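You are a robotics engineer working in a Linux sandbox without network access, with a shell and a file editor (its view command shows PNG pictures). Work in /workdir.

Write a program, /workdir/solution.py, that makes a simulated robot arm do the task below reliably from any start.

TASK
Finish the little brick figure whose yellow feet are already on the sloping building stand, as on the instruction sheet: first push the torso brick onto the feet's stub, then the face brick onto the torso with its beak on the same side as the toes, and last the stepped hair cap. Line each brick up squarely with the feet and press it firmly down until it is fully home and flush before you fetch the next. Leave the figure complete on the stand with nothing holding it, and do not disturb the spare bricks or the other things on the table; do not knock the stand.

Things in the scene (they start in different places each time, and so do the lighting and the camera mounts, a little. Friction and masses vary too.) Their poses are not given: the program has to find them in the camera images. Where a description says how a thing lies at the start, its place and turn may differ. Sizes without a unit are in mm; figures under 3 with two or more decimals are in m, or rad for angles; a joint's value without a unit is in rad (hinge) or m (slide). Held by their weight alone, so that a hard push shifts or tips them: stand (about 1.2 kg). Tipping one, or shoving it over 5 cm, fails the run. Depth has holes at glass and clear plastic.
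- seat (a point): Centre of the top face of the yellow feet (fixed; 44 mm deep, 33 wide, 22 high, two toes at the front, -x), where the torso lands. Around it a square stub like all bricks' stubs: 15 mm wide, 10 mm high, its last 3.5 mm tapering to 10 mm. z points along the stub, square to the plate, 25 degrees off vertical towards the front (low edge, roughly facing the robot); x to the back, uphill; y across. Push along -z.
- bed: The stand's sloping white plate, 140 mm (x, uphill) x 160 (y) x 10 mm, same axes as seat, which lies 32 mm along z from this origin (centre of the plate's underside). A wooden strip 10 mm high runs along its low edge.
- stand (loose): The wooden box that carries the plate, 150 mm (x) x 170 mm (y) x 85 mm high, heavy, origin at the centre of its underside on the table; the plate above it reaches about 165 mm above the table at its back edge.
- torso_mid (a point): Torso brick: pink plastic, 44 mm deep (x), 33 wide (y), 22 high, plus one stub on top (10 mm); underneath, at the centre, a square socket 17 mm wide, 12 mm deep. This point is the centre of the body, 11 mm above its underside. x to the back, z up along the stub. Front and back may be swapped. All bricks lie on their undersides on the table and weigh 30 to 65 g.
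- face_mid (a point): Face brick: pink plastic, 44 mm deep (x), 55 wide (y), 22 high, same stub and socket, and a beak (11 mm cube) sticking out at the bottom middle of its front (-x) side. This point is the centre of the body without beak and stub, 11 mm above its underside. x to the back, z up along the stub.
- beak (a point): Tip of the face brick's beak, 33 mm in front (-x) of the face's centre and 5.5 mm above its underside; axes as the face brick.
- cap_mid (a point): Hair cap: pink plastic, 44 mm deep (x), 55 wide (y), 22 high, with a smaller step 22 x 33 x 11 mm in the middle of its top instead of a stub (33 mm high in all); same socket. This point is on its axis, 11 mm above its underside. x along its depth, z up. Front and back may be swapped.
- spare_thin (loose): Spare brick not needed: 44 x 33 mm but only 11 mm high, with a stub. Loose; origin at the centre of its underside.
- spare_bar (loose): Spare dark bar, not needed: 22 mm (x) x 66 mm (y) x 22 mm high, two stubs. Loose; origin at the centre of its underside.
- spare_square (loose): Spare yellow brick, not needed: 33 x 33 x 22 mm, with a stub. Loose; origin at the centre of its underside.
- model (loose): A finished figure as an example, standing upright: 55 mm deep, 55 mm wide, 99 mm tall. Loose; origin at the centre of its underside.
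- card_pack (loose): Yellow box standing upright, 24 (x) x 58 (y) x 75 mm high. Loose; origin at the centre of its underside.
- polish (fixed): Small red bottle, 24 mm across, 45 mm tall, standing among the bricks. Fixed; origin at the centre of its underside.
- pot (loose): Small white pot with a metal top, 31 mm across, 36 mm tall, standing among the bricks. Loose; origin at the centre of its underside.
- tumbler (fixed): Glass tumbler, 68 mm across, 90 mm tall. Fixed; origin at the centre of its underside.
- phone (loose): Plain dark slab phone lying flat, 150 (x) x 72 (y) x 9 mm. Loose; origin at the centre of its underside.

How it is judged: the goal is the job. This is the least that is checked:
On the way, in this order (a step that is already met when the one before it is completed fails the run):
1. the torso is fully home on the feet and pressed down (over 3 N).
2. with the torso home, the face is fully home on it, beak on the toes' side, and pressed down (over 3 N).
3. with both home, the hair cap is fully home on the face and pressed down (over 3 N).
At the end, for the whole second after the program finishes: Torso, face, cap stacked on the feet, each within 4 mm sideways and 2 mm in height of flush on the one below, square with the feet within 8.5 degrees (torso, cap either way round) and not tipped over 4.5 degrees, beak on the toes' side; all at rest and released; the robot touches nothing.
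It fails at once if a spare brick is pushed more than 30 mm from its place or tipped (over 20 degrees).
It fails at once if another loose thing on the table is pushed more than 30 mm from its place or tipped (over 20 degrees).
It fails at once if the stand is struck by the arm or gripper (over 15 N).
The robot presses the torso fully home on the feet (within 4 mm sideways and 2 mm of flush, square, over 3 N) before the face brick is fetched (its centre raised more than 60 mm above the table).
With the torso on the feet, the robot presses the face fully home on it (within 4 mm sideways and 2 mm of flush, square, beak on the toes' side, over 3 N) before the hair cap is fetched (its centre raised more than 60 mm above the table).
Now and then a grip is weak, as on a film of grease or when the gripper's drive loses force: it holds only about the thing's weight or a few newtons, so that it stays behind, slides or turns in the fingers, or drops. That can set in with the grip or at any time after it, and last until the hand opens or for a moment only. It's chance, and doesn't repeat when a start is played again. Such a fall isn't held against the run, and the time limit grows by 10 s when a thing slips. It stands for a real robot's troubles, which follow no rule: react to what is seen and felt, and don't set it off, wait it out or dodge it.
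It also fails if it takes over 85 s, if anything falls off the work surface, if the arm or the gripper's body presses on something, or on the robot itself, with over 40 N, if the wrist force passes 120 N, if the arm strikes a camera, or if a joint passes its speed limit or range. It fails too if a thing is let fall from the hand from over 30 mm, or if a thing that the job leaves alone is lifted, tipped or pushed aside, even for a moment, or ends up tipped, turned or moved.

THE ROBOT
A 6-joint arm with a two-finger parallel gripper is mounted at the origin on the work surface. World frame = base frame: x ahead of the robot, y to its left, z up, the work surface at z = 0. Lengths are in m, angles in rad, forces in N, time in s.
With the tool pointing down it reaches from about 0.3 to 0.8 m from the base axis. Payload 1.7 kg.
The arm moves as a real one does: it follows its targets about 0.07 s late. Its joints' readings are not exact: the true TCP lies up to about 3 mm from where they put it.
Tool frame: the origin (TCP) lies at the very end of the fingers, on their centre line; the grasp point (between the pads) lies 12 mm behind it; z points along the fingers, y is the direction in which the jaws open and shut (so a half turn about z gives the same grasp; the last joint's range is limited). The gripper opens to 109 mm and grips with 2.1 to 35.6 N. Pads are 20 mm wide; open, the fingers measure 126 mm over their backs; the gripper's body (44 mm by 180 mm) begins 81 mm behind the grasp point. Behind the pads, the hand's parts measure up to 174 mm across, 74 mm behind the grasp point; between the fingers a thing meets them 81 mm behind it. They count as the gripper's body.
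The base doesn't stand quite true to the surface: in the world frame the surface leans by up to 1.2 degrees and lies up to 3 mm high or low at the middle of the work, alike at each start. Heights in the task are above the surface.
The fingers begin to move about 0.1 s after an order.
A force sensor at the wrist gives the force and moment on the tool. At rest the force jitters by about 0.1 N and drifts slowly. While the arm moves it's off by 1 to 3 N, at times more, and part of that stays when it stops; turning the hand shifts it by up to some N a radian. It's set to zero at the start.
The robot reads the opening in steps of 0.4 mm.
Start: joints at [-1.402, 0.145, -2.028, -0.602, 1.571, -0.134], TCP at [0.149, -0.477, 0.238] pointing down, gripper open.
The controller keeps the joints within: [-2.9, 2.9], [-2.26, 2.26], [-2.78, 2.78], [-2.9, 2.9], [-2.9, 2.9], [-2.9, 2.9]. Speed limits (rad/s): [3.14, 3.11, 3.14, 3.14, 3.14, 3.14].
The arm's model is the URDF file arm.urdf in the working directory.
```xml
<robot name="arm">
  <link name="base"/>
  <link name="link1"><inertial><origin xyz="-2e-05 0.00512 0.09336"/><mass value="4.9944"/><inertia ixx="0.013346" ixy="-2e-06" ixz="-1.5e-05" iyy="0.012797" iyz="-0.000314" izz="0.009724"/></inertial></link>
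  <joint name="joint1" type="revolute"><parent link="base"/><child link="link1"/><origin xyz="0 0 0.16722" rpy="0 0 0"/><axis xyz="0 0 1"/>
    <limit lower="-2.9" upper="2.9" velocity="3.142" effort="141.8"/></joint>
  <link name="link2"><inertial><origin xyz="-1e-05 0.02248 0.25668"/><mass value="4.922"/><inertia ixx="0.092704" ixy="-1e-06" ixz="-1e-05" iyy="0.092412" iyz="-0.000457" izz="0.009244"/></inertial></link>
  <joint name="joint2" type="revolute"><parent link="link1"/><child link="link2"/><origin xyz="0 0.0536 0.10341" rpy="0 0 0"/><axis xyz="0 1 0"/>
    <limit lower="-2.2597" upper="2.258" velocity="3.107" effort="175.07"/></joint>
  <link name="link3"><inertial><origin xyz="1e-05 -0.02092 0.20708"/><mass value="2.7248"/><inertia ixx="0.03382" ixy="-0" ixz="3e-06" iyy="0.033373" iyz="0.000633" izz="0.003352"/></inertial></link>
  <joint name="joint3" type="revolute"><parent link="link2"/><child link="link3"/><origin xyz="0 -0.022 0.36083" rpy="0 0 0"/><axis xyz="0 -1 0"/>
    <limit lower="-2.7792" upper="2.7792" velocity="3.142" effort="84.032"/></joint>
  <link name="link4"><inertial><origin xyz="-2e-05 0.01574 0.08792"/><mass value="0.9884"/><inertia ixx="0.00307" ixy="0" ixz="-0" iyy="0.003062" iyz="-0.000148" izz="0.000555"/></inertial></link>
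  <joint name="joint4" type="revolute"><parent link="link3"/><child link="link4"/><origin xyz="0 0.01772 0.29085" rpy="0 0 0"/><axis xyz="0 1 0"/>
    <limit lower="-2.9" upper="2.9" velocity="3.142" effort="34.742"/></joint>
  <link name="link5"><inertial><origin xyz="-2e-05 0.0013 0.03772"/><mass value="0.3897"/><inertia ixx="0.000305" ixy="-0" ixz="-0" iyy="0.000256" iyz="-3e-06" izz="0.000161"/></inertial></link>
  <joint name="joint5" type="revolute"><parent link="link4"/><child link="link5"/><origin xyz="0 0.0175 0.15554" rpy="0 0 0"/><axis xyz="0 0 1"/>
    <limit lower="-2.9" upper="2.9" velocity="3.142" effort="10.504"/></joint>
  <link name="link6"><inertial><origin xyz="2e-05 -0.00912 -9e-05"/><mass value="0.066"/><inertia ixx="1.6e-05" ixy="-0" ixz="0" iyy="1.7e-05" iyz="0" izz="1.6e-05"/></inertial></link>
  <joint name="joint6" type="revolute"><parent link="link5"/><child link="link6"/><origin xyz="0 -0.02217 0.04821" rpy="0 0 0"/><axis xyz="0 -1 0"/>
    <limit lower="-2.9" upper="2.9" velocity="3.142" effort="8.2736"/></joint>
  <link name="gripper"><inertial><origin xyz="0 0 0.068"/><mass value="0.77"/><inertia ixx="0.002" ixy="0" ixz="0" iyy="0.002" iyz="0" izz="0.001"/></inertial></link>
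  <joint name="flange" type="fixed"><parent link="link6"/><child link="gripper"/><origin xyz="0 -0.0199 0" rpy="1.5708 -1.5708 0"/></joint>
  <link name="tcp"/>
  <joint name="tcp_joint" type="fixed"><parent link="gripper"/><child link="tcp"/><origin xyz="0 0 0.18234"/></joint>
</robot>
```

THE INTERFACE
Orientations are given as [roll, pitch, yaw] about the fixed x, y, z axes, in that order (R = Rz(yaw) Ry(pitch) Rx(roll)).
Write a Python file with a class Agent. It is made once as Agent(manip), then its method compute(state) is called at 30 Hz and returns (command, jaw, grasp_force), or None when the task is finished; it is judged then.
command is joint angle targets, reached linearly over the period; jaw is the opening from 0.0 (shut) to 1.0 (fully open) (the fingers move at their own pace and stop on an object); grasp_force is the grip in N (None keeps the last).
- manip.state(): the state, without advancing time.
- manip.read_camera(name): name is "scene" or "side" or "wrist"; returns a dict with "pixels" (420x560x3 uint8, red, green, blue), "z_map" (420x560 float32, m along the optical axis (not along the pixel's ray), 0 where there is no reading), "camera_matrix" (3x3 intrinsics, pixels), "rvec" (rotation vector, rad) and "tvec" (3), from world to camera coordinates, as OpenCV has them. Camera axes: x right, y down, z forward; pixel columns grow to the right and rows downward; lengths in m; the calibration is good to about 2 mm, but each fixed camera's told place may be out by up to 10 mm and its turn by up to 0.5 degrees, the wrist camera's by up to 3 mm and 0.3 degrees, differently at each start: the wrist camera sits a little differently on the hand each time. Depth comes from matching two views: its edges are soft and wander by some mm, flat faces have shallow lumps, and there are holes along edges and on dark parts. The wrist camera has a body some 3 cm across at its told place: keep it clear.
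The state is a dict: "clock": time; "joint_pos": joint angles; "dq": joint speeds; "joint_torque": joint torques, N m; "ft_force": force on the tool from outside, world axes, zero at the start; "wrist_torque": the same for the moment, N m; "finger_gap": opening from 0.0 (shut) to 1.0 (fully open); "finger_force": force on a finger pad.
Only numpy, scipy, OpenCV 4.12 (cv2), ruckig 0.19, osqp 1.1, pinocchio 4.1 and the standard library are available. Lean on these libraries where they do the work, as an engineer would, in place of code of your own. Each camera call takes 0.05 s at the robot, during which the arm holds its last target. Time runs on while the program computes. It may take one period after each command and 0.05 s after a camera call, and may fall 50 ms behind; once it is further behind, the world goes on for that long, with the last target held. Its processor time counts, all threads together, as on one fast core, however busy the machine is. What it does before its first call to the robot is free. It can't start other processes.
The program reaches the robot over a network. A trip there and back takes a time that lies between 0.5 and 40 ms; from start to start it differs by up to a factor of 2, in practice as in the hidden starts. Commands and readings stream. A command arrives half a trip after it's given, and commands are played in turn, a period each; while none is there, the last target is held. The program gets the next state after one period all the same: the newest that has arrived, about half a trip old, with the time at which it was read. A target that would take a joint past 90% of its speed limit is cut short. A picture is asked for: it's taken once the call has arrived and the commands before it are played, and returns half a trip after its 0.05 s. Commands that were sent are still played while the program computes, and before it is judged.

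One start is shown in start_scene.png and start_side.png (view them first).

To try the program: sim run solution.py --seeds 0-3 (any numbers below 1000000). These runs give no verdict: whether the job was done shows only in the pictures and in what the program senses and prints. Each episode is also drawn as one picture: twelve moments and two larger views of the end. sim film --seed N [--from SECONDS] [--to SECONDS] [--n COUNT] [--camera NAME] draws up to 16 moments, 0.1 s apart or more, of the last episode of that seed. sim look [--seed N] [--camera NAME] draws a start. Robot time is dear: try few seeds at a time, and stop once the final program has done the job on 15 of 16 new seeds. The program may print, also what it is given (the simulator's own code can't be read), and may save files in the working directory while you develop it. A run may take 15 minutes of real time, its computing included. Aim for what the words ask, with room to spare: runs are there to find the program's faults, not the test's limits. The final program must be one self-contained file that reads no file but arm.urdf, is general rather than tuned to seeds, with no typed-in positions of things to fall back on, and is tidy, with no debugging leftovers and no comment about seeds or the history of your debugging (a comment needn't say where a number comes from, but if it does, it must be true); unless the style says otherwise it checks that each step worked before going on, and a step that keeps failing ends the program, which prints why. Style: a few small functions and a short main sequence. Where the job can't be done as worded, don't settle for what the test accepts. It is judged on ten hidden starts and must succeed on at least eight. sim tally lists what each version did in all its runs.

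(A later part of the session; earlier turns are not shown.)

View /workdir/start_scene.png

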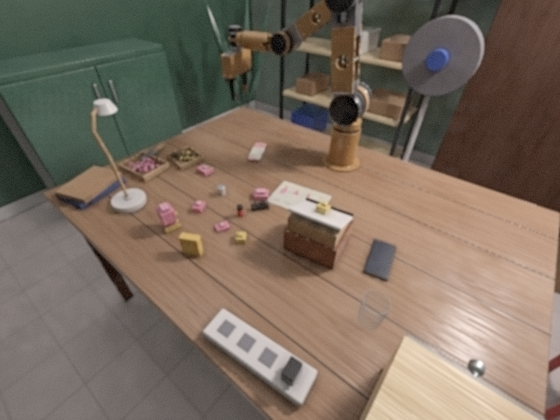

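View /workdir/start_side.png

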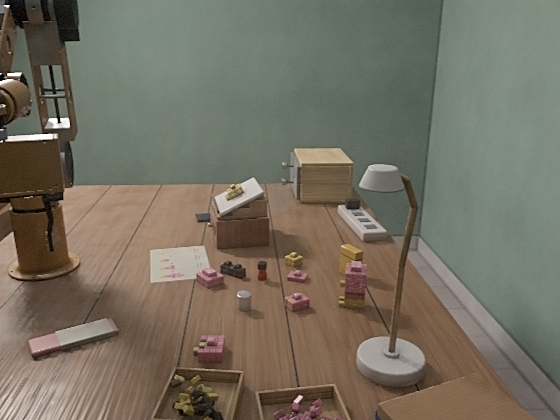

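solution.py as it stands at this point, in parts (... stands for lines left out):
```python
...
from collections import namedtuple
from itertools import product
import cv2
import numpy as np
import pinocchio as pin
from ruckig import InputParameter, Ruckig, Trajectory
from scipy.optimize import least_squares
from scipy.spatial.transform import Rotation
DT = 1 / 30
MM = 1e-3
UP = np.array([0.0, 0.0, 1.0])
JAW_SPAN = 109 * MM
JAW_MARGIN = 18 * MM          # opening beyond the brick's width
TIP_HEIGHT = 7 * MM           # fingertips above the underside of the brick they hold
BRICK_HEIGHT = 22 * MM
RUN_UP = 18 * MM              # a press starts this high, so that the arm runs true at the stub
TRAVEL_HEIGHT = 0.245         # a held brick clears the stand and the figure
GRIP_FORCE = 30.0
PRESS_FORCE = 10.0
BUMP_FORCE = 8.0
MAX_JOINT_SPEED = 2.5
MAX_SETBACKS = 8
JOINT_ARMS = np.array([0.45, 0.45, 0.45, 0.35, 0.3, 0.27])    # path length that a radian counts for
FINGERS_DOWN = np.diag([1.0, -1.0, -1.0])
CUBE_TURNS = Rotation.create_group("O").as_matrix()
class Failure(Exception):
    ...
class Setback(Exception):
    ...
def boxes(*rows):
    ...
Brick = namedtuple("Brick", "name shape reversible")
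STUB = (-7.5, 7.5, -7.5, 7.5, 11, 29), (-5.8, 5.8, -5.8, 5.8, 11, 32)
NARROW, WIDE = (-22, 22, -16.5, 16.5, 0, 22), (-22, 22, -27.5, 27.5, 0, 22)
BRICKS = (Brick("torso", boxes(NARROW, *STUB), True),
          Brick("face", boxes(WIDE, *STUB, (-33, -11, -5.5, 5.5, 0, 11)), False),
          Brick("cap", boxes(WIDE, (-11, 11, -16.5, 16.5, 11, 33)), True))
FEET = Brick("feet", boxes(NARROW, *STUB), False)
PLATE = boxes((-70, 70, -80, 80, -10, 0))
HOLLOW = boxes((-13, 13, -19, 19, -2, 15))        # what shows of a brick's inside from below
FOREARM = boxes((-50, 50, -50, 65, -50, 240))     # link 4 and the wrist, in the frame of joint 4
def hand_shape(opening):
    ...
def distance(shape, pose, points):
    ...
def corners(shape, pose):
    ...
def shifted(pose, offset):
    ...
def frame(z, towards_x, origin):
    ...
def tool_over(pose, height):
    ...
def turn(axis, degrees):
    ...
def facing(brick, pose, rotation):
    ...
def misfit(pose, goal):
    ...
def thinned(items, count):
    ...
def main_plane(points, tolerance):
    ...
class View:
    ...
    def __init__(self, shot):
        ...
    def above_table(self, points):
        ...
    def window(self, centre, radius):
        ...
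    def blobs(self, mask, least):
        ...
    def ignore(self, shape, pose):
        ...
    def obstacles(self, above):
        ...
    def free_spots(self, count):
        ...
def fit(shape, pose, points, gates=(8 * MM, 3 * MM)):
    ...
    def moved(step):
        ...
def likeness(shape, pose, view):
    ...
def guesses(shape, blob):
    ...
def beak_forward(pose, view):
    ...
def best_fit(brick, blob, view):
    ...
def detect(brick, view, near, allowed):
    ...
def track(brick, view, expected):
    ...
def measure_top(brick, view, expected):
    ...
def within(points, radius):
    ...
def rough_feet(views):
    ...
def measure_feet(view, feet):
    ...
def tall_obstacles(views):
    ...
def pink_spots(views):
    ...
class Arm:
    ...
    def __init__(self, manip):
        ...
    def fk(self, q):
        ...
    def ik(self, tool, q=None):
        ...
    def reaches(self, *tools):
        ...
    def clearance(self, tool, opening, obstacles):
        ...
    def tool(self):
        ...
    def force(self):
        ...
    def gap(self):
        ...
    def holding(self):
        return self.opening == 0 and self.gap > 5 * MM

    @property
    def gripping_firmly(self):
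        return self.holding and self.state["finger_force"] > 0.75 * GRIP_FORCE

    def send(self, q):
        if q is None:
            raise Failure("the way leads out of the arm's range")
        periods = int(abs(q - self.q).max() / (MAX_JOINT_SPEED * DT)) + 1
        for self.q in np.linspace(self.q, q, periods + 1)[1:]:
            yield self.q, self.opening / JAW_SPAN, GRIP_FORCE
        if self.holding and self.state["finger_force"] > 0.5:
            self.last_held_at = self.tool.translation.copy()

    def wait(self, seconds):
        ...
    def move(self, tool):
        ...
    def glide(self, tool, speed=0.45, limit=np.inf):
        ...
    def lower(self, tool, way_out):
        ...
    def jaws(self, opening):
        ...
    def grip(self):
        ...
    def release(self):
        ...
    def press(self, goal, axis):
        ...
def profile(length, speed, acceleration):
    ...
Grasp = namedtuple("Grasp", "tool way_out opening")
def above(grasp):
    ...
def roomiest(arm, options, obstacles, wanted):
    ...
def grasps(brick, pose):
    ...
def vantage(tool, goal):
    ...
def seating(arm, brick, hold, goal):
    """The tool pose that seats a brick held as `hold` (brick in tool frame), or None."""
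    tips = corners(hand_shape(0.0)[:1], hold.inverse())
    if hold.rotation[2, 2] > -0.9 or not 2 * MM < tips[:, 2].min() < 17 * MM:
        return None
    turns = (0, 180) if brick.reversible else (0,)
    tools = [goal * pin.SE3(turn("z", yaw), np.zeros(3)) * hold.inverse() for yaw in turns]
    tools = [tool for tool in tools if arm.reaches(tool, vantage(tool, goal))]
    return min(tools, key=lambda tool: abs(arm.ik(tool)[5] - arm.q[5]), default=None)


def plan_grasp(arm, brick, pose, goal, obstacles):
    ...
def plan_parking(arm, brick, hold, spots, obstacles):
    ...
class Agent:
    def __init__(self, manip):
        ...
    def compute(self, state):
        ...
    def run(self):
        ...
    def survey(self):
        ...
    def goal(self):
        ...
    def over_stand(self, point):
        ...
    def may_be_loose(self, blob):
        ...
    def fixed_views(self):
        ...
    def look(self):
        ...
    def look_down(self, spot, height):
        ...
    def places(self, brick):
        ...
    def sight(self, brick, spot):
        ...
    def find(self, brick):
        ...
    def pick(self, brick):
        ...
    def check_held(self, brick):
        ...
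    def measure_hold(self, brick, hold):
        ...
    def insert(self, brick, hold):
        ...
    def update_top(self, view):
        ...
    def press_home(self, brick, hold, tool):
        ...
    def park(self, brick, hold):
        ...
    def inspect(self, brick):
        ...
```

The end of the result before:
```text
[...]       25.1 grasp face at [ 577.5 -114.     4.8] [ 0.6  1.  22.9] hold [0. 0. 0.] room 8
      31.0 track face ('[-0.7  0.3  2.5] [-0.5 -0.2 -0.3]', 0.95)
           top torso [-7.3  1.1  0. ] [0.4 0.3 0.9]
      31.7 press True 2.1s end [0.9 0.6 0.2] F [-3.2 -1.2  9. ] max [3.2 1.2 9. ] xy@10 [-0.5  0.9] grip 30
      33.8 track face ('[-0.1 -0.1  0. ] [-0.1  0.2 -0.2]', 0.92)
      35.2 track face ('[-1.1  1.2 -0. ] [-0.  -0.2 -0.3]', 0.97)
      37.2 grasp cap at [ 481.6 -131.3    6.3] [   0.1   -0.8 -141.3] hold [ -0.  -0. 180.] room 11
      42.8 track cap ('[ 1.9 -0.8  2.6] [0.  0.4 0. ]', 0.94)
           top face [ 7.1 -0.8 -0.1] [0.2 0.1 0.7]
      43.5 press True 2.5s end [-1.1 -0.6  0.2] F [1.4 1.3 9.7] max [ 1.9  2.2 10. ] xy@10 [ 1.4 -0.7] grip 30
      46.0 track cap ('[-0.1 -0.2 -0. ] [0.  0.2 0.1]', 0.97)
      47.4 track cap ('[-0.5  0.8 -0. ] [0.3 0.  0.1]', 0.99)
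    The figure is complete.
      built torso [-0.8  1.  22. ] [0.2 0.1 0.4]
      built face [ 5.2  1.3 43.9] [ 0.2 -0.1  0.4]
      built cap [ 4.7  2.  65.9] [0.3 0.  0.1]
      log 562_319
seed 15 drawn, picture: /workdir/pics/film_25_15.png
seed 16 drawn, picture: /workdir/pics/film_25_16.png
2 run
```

```bash
cd /workdir; python3 - <<'E'
exec(open('dev/ed.py').read())
rep('''    return min(tools, key=lambda tool: abs(arm.ik(tool)[5] - arm.q[5]), default=None)
''','''    wrist = 0.5 * arm.q[5]        # between the middle of the last joint's range and where it is now
    return min(tools, key=lambda tool: abs(arm.ik(tool)[5] - wrist), default=None)
''')
rep('''        for self.q in np.linspace(self.q, q, periods + 1)[1:]:
            yield self.q, self.opening / JAW_SPAN, GRIP_FORCE
''','''        for target in np.linspace(self.q, q, periods + 1)[1:]:
            yield target, self.opening / JAW_SPAN, GRIP_FORCE
        self.q = q
''')
rep('''    def send(self, q):
''','''    def send(self, q):
        """Command these joints, over more than one period if one would be too fast."""
''')
save()
E
sim run solution.py --seeds 100-103; sim run solution.py --seeds 104-107
```

```text
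seed 100: ran (47.38 s, 1.66 s of it while the program computed)
  peaks (forces smoothed over 0.04 s; joint_speed as a share of its limit): {'wrist_N': 9.42, 'joint_speed': 0.73}
  printed:
    10.6 s, torso: it slipped out of the fingers.
    The figure is complete.
seed 101: ran (42.3 s, 1.48 s of it while the program computed)
  peaks (forces smoothed over 0.04 s; joint_speed as a share of its limit): {'wrist_N': 8.56, 'joint_speed': 0.69}
  printed:
    The figure is complete.
seed 102: ran (42.43 s, 1.37 s of it while the program computed)
  peaks (forces smoothed over 0.04 s; joint_speed as a share of its limit): {'wrist_N': 12.88, 'joint_speed': 0.69}
  printed:
    The figure is complete.
seed 103: ran (42.79 s, 1.65 s of it while the program computed)
  peaks (forces smoothed over 0.04 s; joint_speed as a share of its limit): {'wrist_N': 8.55, 'joint_speed': 0.72}
  printed:
    The figure is complete.
seed 100 drawn, picture: /workdir/pics/film_29_100.png
seed 101 drawn, picture: /workdir/pics/film_29_101.png
seed 102 drawn, picture: /workdir/pics/film_29_102.png
seed 103 drawn, picture: /workdir/pics/film_29_103.png
4 run
seed 104: ran (42.56 s, 1.51 s of it while the program computed)
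  peaks (forces smoothed over 0.04 s; joint_speed as a share of its limit): {'wrist_N': 8.92, 'joint_speed': 0.52}
  printed:
    The figure is complete.
seed 105: ran (50.34 s, 1.52 s of it while the program computed)
  peaks (forces smoothed over 0.04 s; joint_speed as a share of its limit): {'wrist_N': 9.16, 'joint_speed': 0.58}
  printed:
    25.6 s, face: the grip was weak.
    The figure is complete.
seed 106: ran (42.27 s, 1.49 s of it while the program computed)
  peaks (forces smoothed over 0.04 s; joint_speed as a share of its limit): {'wrist_N': 9.08, 'joint_speed': 0.5}
  printed:
    The figure is complete.
seed 107: ran (43.1 s, 1.5 s of it while the program computed)
  peaks (forces smoothed over 0.04 s; joint_speed as a share of its limit): {'wrist_N': 8.98, 'joint_speed': 0.7}
  printed:
    The figure is complete.
seed 104 drawn, picture: /workdir/pics/film_33_104.png
seed 105 drawn, picture: /workdir/pics/film_33_105.png
seed 106 drawn, picture: /workdir/pics/film_33_106.png
seed 107 drawn, picture: /workdir/pics/film_33_107.png
4 run
```

```bash
cd /workdir; cat > dev/ends.py <<'E'
import sys,glob,cv2,numpy as np,subprocess,os
rows=[]
for s in sys.argv[1:]:
    f=max(glob.glob(f'pics/film_*_{s}.png'),key=os.path.getmtime); a=cv2.imread(f)
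    o=subprocess.run(['sim','look','--seed',s,'--camera','side'],capture_output=True,text=True).stdout.split()[-1]
    st=cv2.imread(o); end=cv2.resize(a[675:,600:],(560,420),interpolation=cv2.INTER_AREA)
    w=a[675+110:675+420,130:430].copy(); cv2.putText(w,s,(5,25),0,.9,(0,255,255),2)
    rows.append(np.hstack([w,st[110:,150:480],end[110:,150:480]]))
cv2.imwrite('dev/z.png',np.vstack([np.hstack(rows[i:i+2]) for i in range(0,len(rows),2)]))
E
python3 dev/ends.py 100 101 102 103 104 105 106 107
```

View /workdir/dev/z.png

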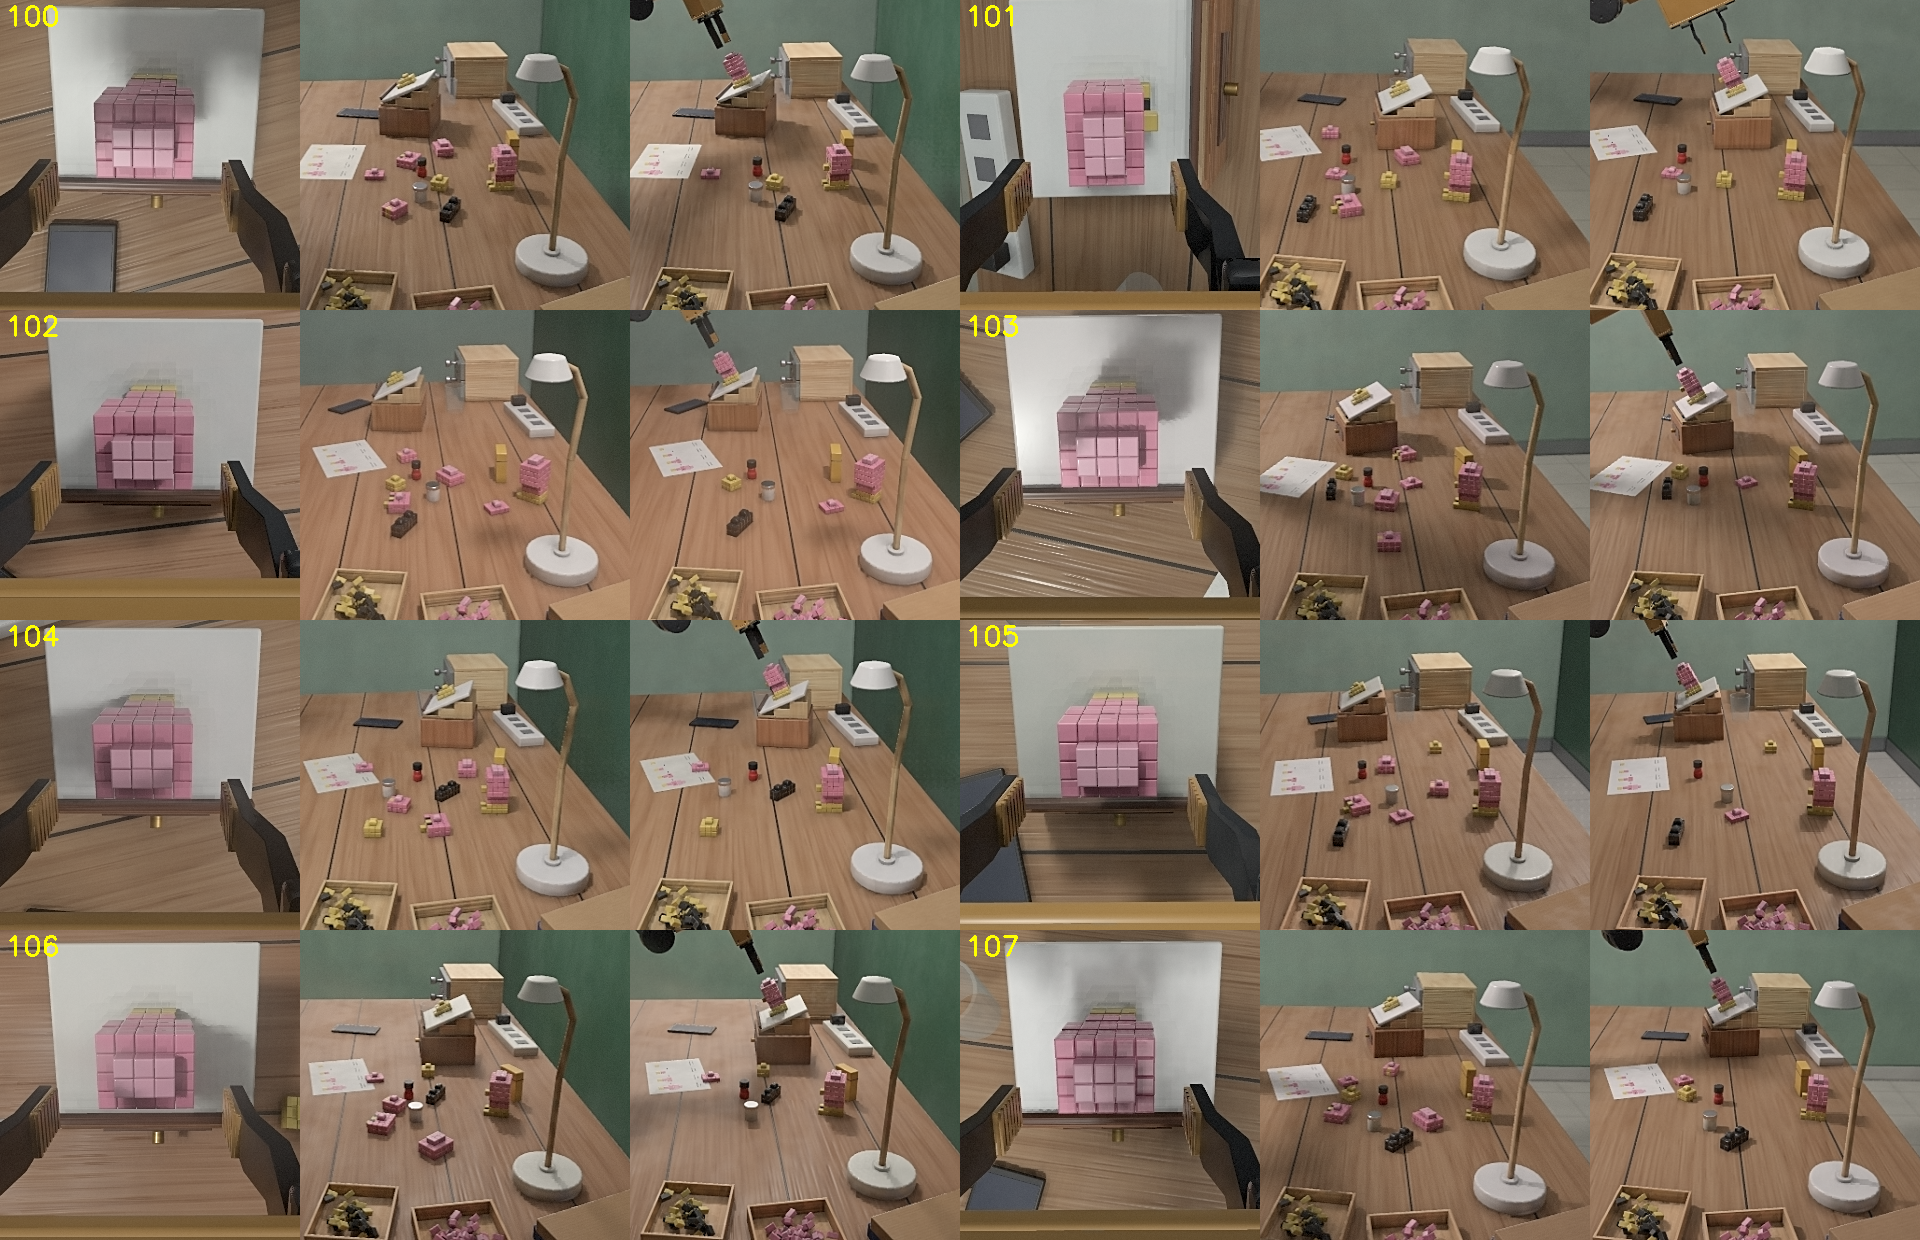

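```bash
cd /workdir; sim run solution.py --seeds 108-111; sim run solution.py --seeds 112-115; python3 dev/ends.py 108 109 110 111 112 113 114 115
```

View /workdir/dev/z.png

```text
seed 108: ran (49.67 s, 1.38 s of it while the program computed)
  peaks (forces smoothed over 0.04 s; joint_speed as a share of its limit): {'wrist_N': 9.3, 'joint_speed': 0.71}
  printed:
    13.1 s, torso: the grip was weak.
    The figure is complete.
seed 109: ran (41.35 s, 1.53 s of it while the program computed)
  peaks (forces smoothed over 0.04 s; joint_speed as a share of its limit): {'wrist_N': 8.82, 'joint_speed': 0.66}
  printed:
    The figure is complete.
seed 110: ran (41.3 s, 1.48 s of it while the program computed)
  peaks (forces smoothed over 0.04 s; joint_speed as a share of its limit): {'wrist_N': 9.2, 'joint_speed': 0.61}
  printed:
    The figure is complete.
seed 111: ran (42.4 s, 1.55 s of it while the program computed)
  peaks (forces smoothed over 0.04 s; joint_speed as a share of its limit): {'wrist_N': 8.95, 'joint_speed': 0.68}
  printed:
    The figure is complete.
seed 108 drawn, picture: /workdir/pics/film_37_108.png
seed 109 drawn, picture: /workdir/pics/film_37_109.png
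seed 110 drawn, picture: /workdir/pics/film_37_110.png
seed 111 drawn, picture: /workdir/pics/film_37_111.png
4 run
seed 112: ran (42.34 s, 1.39 s of it while the program computed)
  peaks (forces smoothed over 0.04 s; joint_speed as a share of its limit): {'wrist_N': 9.28, 'joint_speed': 0.73}
  printed:
    The figure is complete.
seed 113: ran (42.39 s, 1.46 s of it while the program computed)
  peaks (forces smoothed over 0.04 s; joint_speed as a share of its limit): {'wrist_N': 8.63, 'joint_speed': 0.63}
  printed:
    The figure is complete.
seed 114: ran (50.11 s, 1.81 s of it while the program computed)
  peaks (forces smoothed over 0.04 s; joint_speed as a share of its limit): {'wrist_N': 8.89, 'joint_speed': 0.7}
  printed:
    38.0 s, cap: the grip was weak.
    The figure is complete.
seed 115: ran (42.28 s, 1.46 s of it while the program computed)
  peaks (forces smoothed over 0.04 s; joint_speed as a share of its limit): {'wrist_N': 8.88, 'joint_speed': 0.56}
  printed:
    The figure is complete.
seed 112 drawn, picture: /workdir/pics/film_41_112.png
seed 113 drawn, picture: /workdir/pics/film_41_113.png
seed 114 drawn, picture: /workdir/pics/film_41_114.png
seed 115 drawn, picture: /workdir/pics/film_41_115.png
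4 run
```

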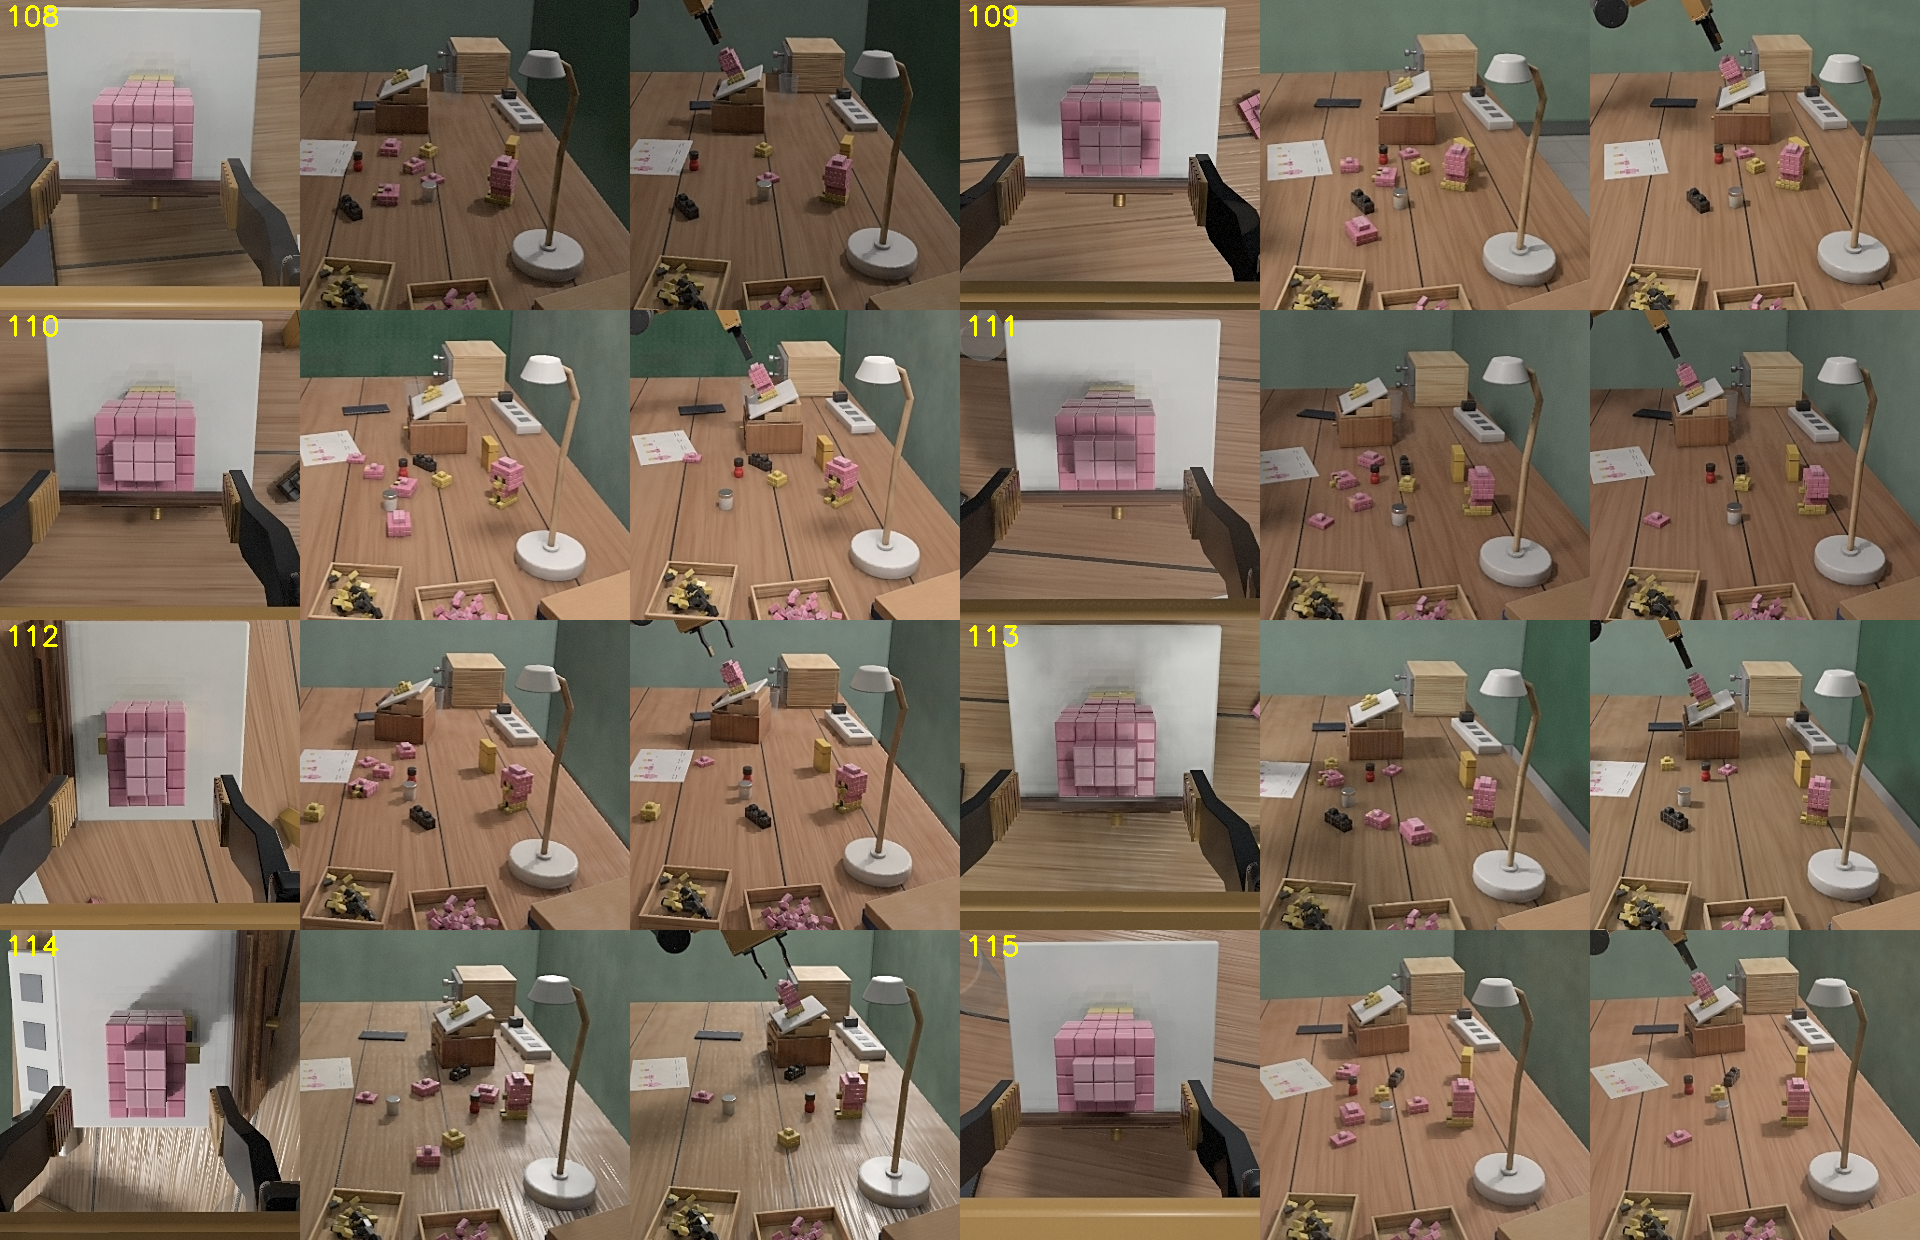

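```bash
cd /workdir; sim tally | tail -15; grep -nE "seed|pickle|debug|open\(" solution.py; wc -l solution.py; python3 - <<'E'
import re
s=open('solution.py').read()
print([n for n in set(re.findall(r'def (\w+)',s)+re.findall(r'^([A-Z_]+) =',s,re.M)) if len(re.findall(r'\b'+n+r'\b',s))<2], max(map(len,s.splitlines())))
E
rm -rf dev/data __pycache__
```

```text
version 1, dev/grab0.py: 2 runs, on seeds 1-2; peak wrist force 0 N, highest fall 0 mm
version 2, dev/grab1.py: 4 runs, on seeds 0-3; peak wrist force 2 N, highest fall 0 mm
version 3, dev/wrapped.py: 2 runs, on seeds 0-1; peak wrist force 20 N, highest fall 90 mm
version 4, dev/wrapped.py: 3 runs, on seeds 1-3; peak wrist force 11 N, highest fall 0 mm
version 5, dev/wrapped.py: 4 runs, on seeds 4-7; peak wrist force 14 N, highest fall 1 mm
version 6, dev/wrapped.py: 4 runs, on seeds 7-10; peak wrist force 11 N, highest fall 0 mm
version 7, dev/wrapped.py: 1 runs, on seeds 11; peak wrist force 16 N, highest fall 101 mm
version 8, dev/wrapped.py: 1 runs, on seeds 12; peak wrist force 12 N, highest fall 57 mm
version 9, dev/wrapped.py: 1 runs, on seeds 13; peak wrist force 10 N, highest fall 154 mm
version 10, dev/wrapped.py: 1 runs, on seeds 14; peak wrist force 11 N, highest fall 50 mm
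version 11, dev/wrapped.py: 2 runs, on seeds 15-16; peak wrist force 9 N, highest fall 0 mm
version 12, solution.py as it stands: 16 runs, on seeds 100-115; peak wrist force 13 N, highest fall 0 mm
824 solution.py
['compute'] 116
```

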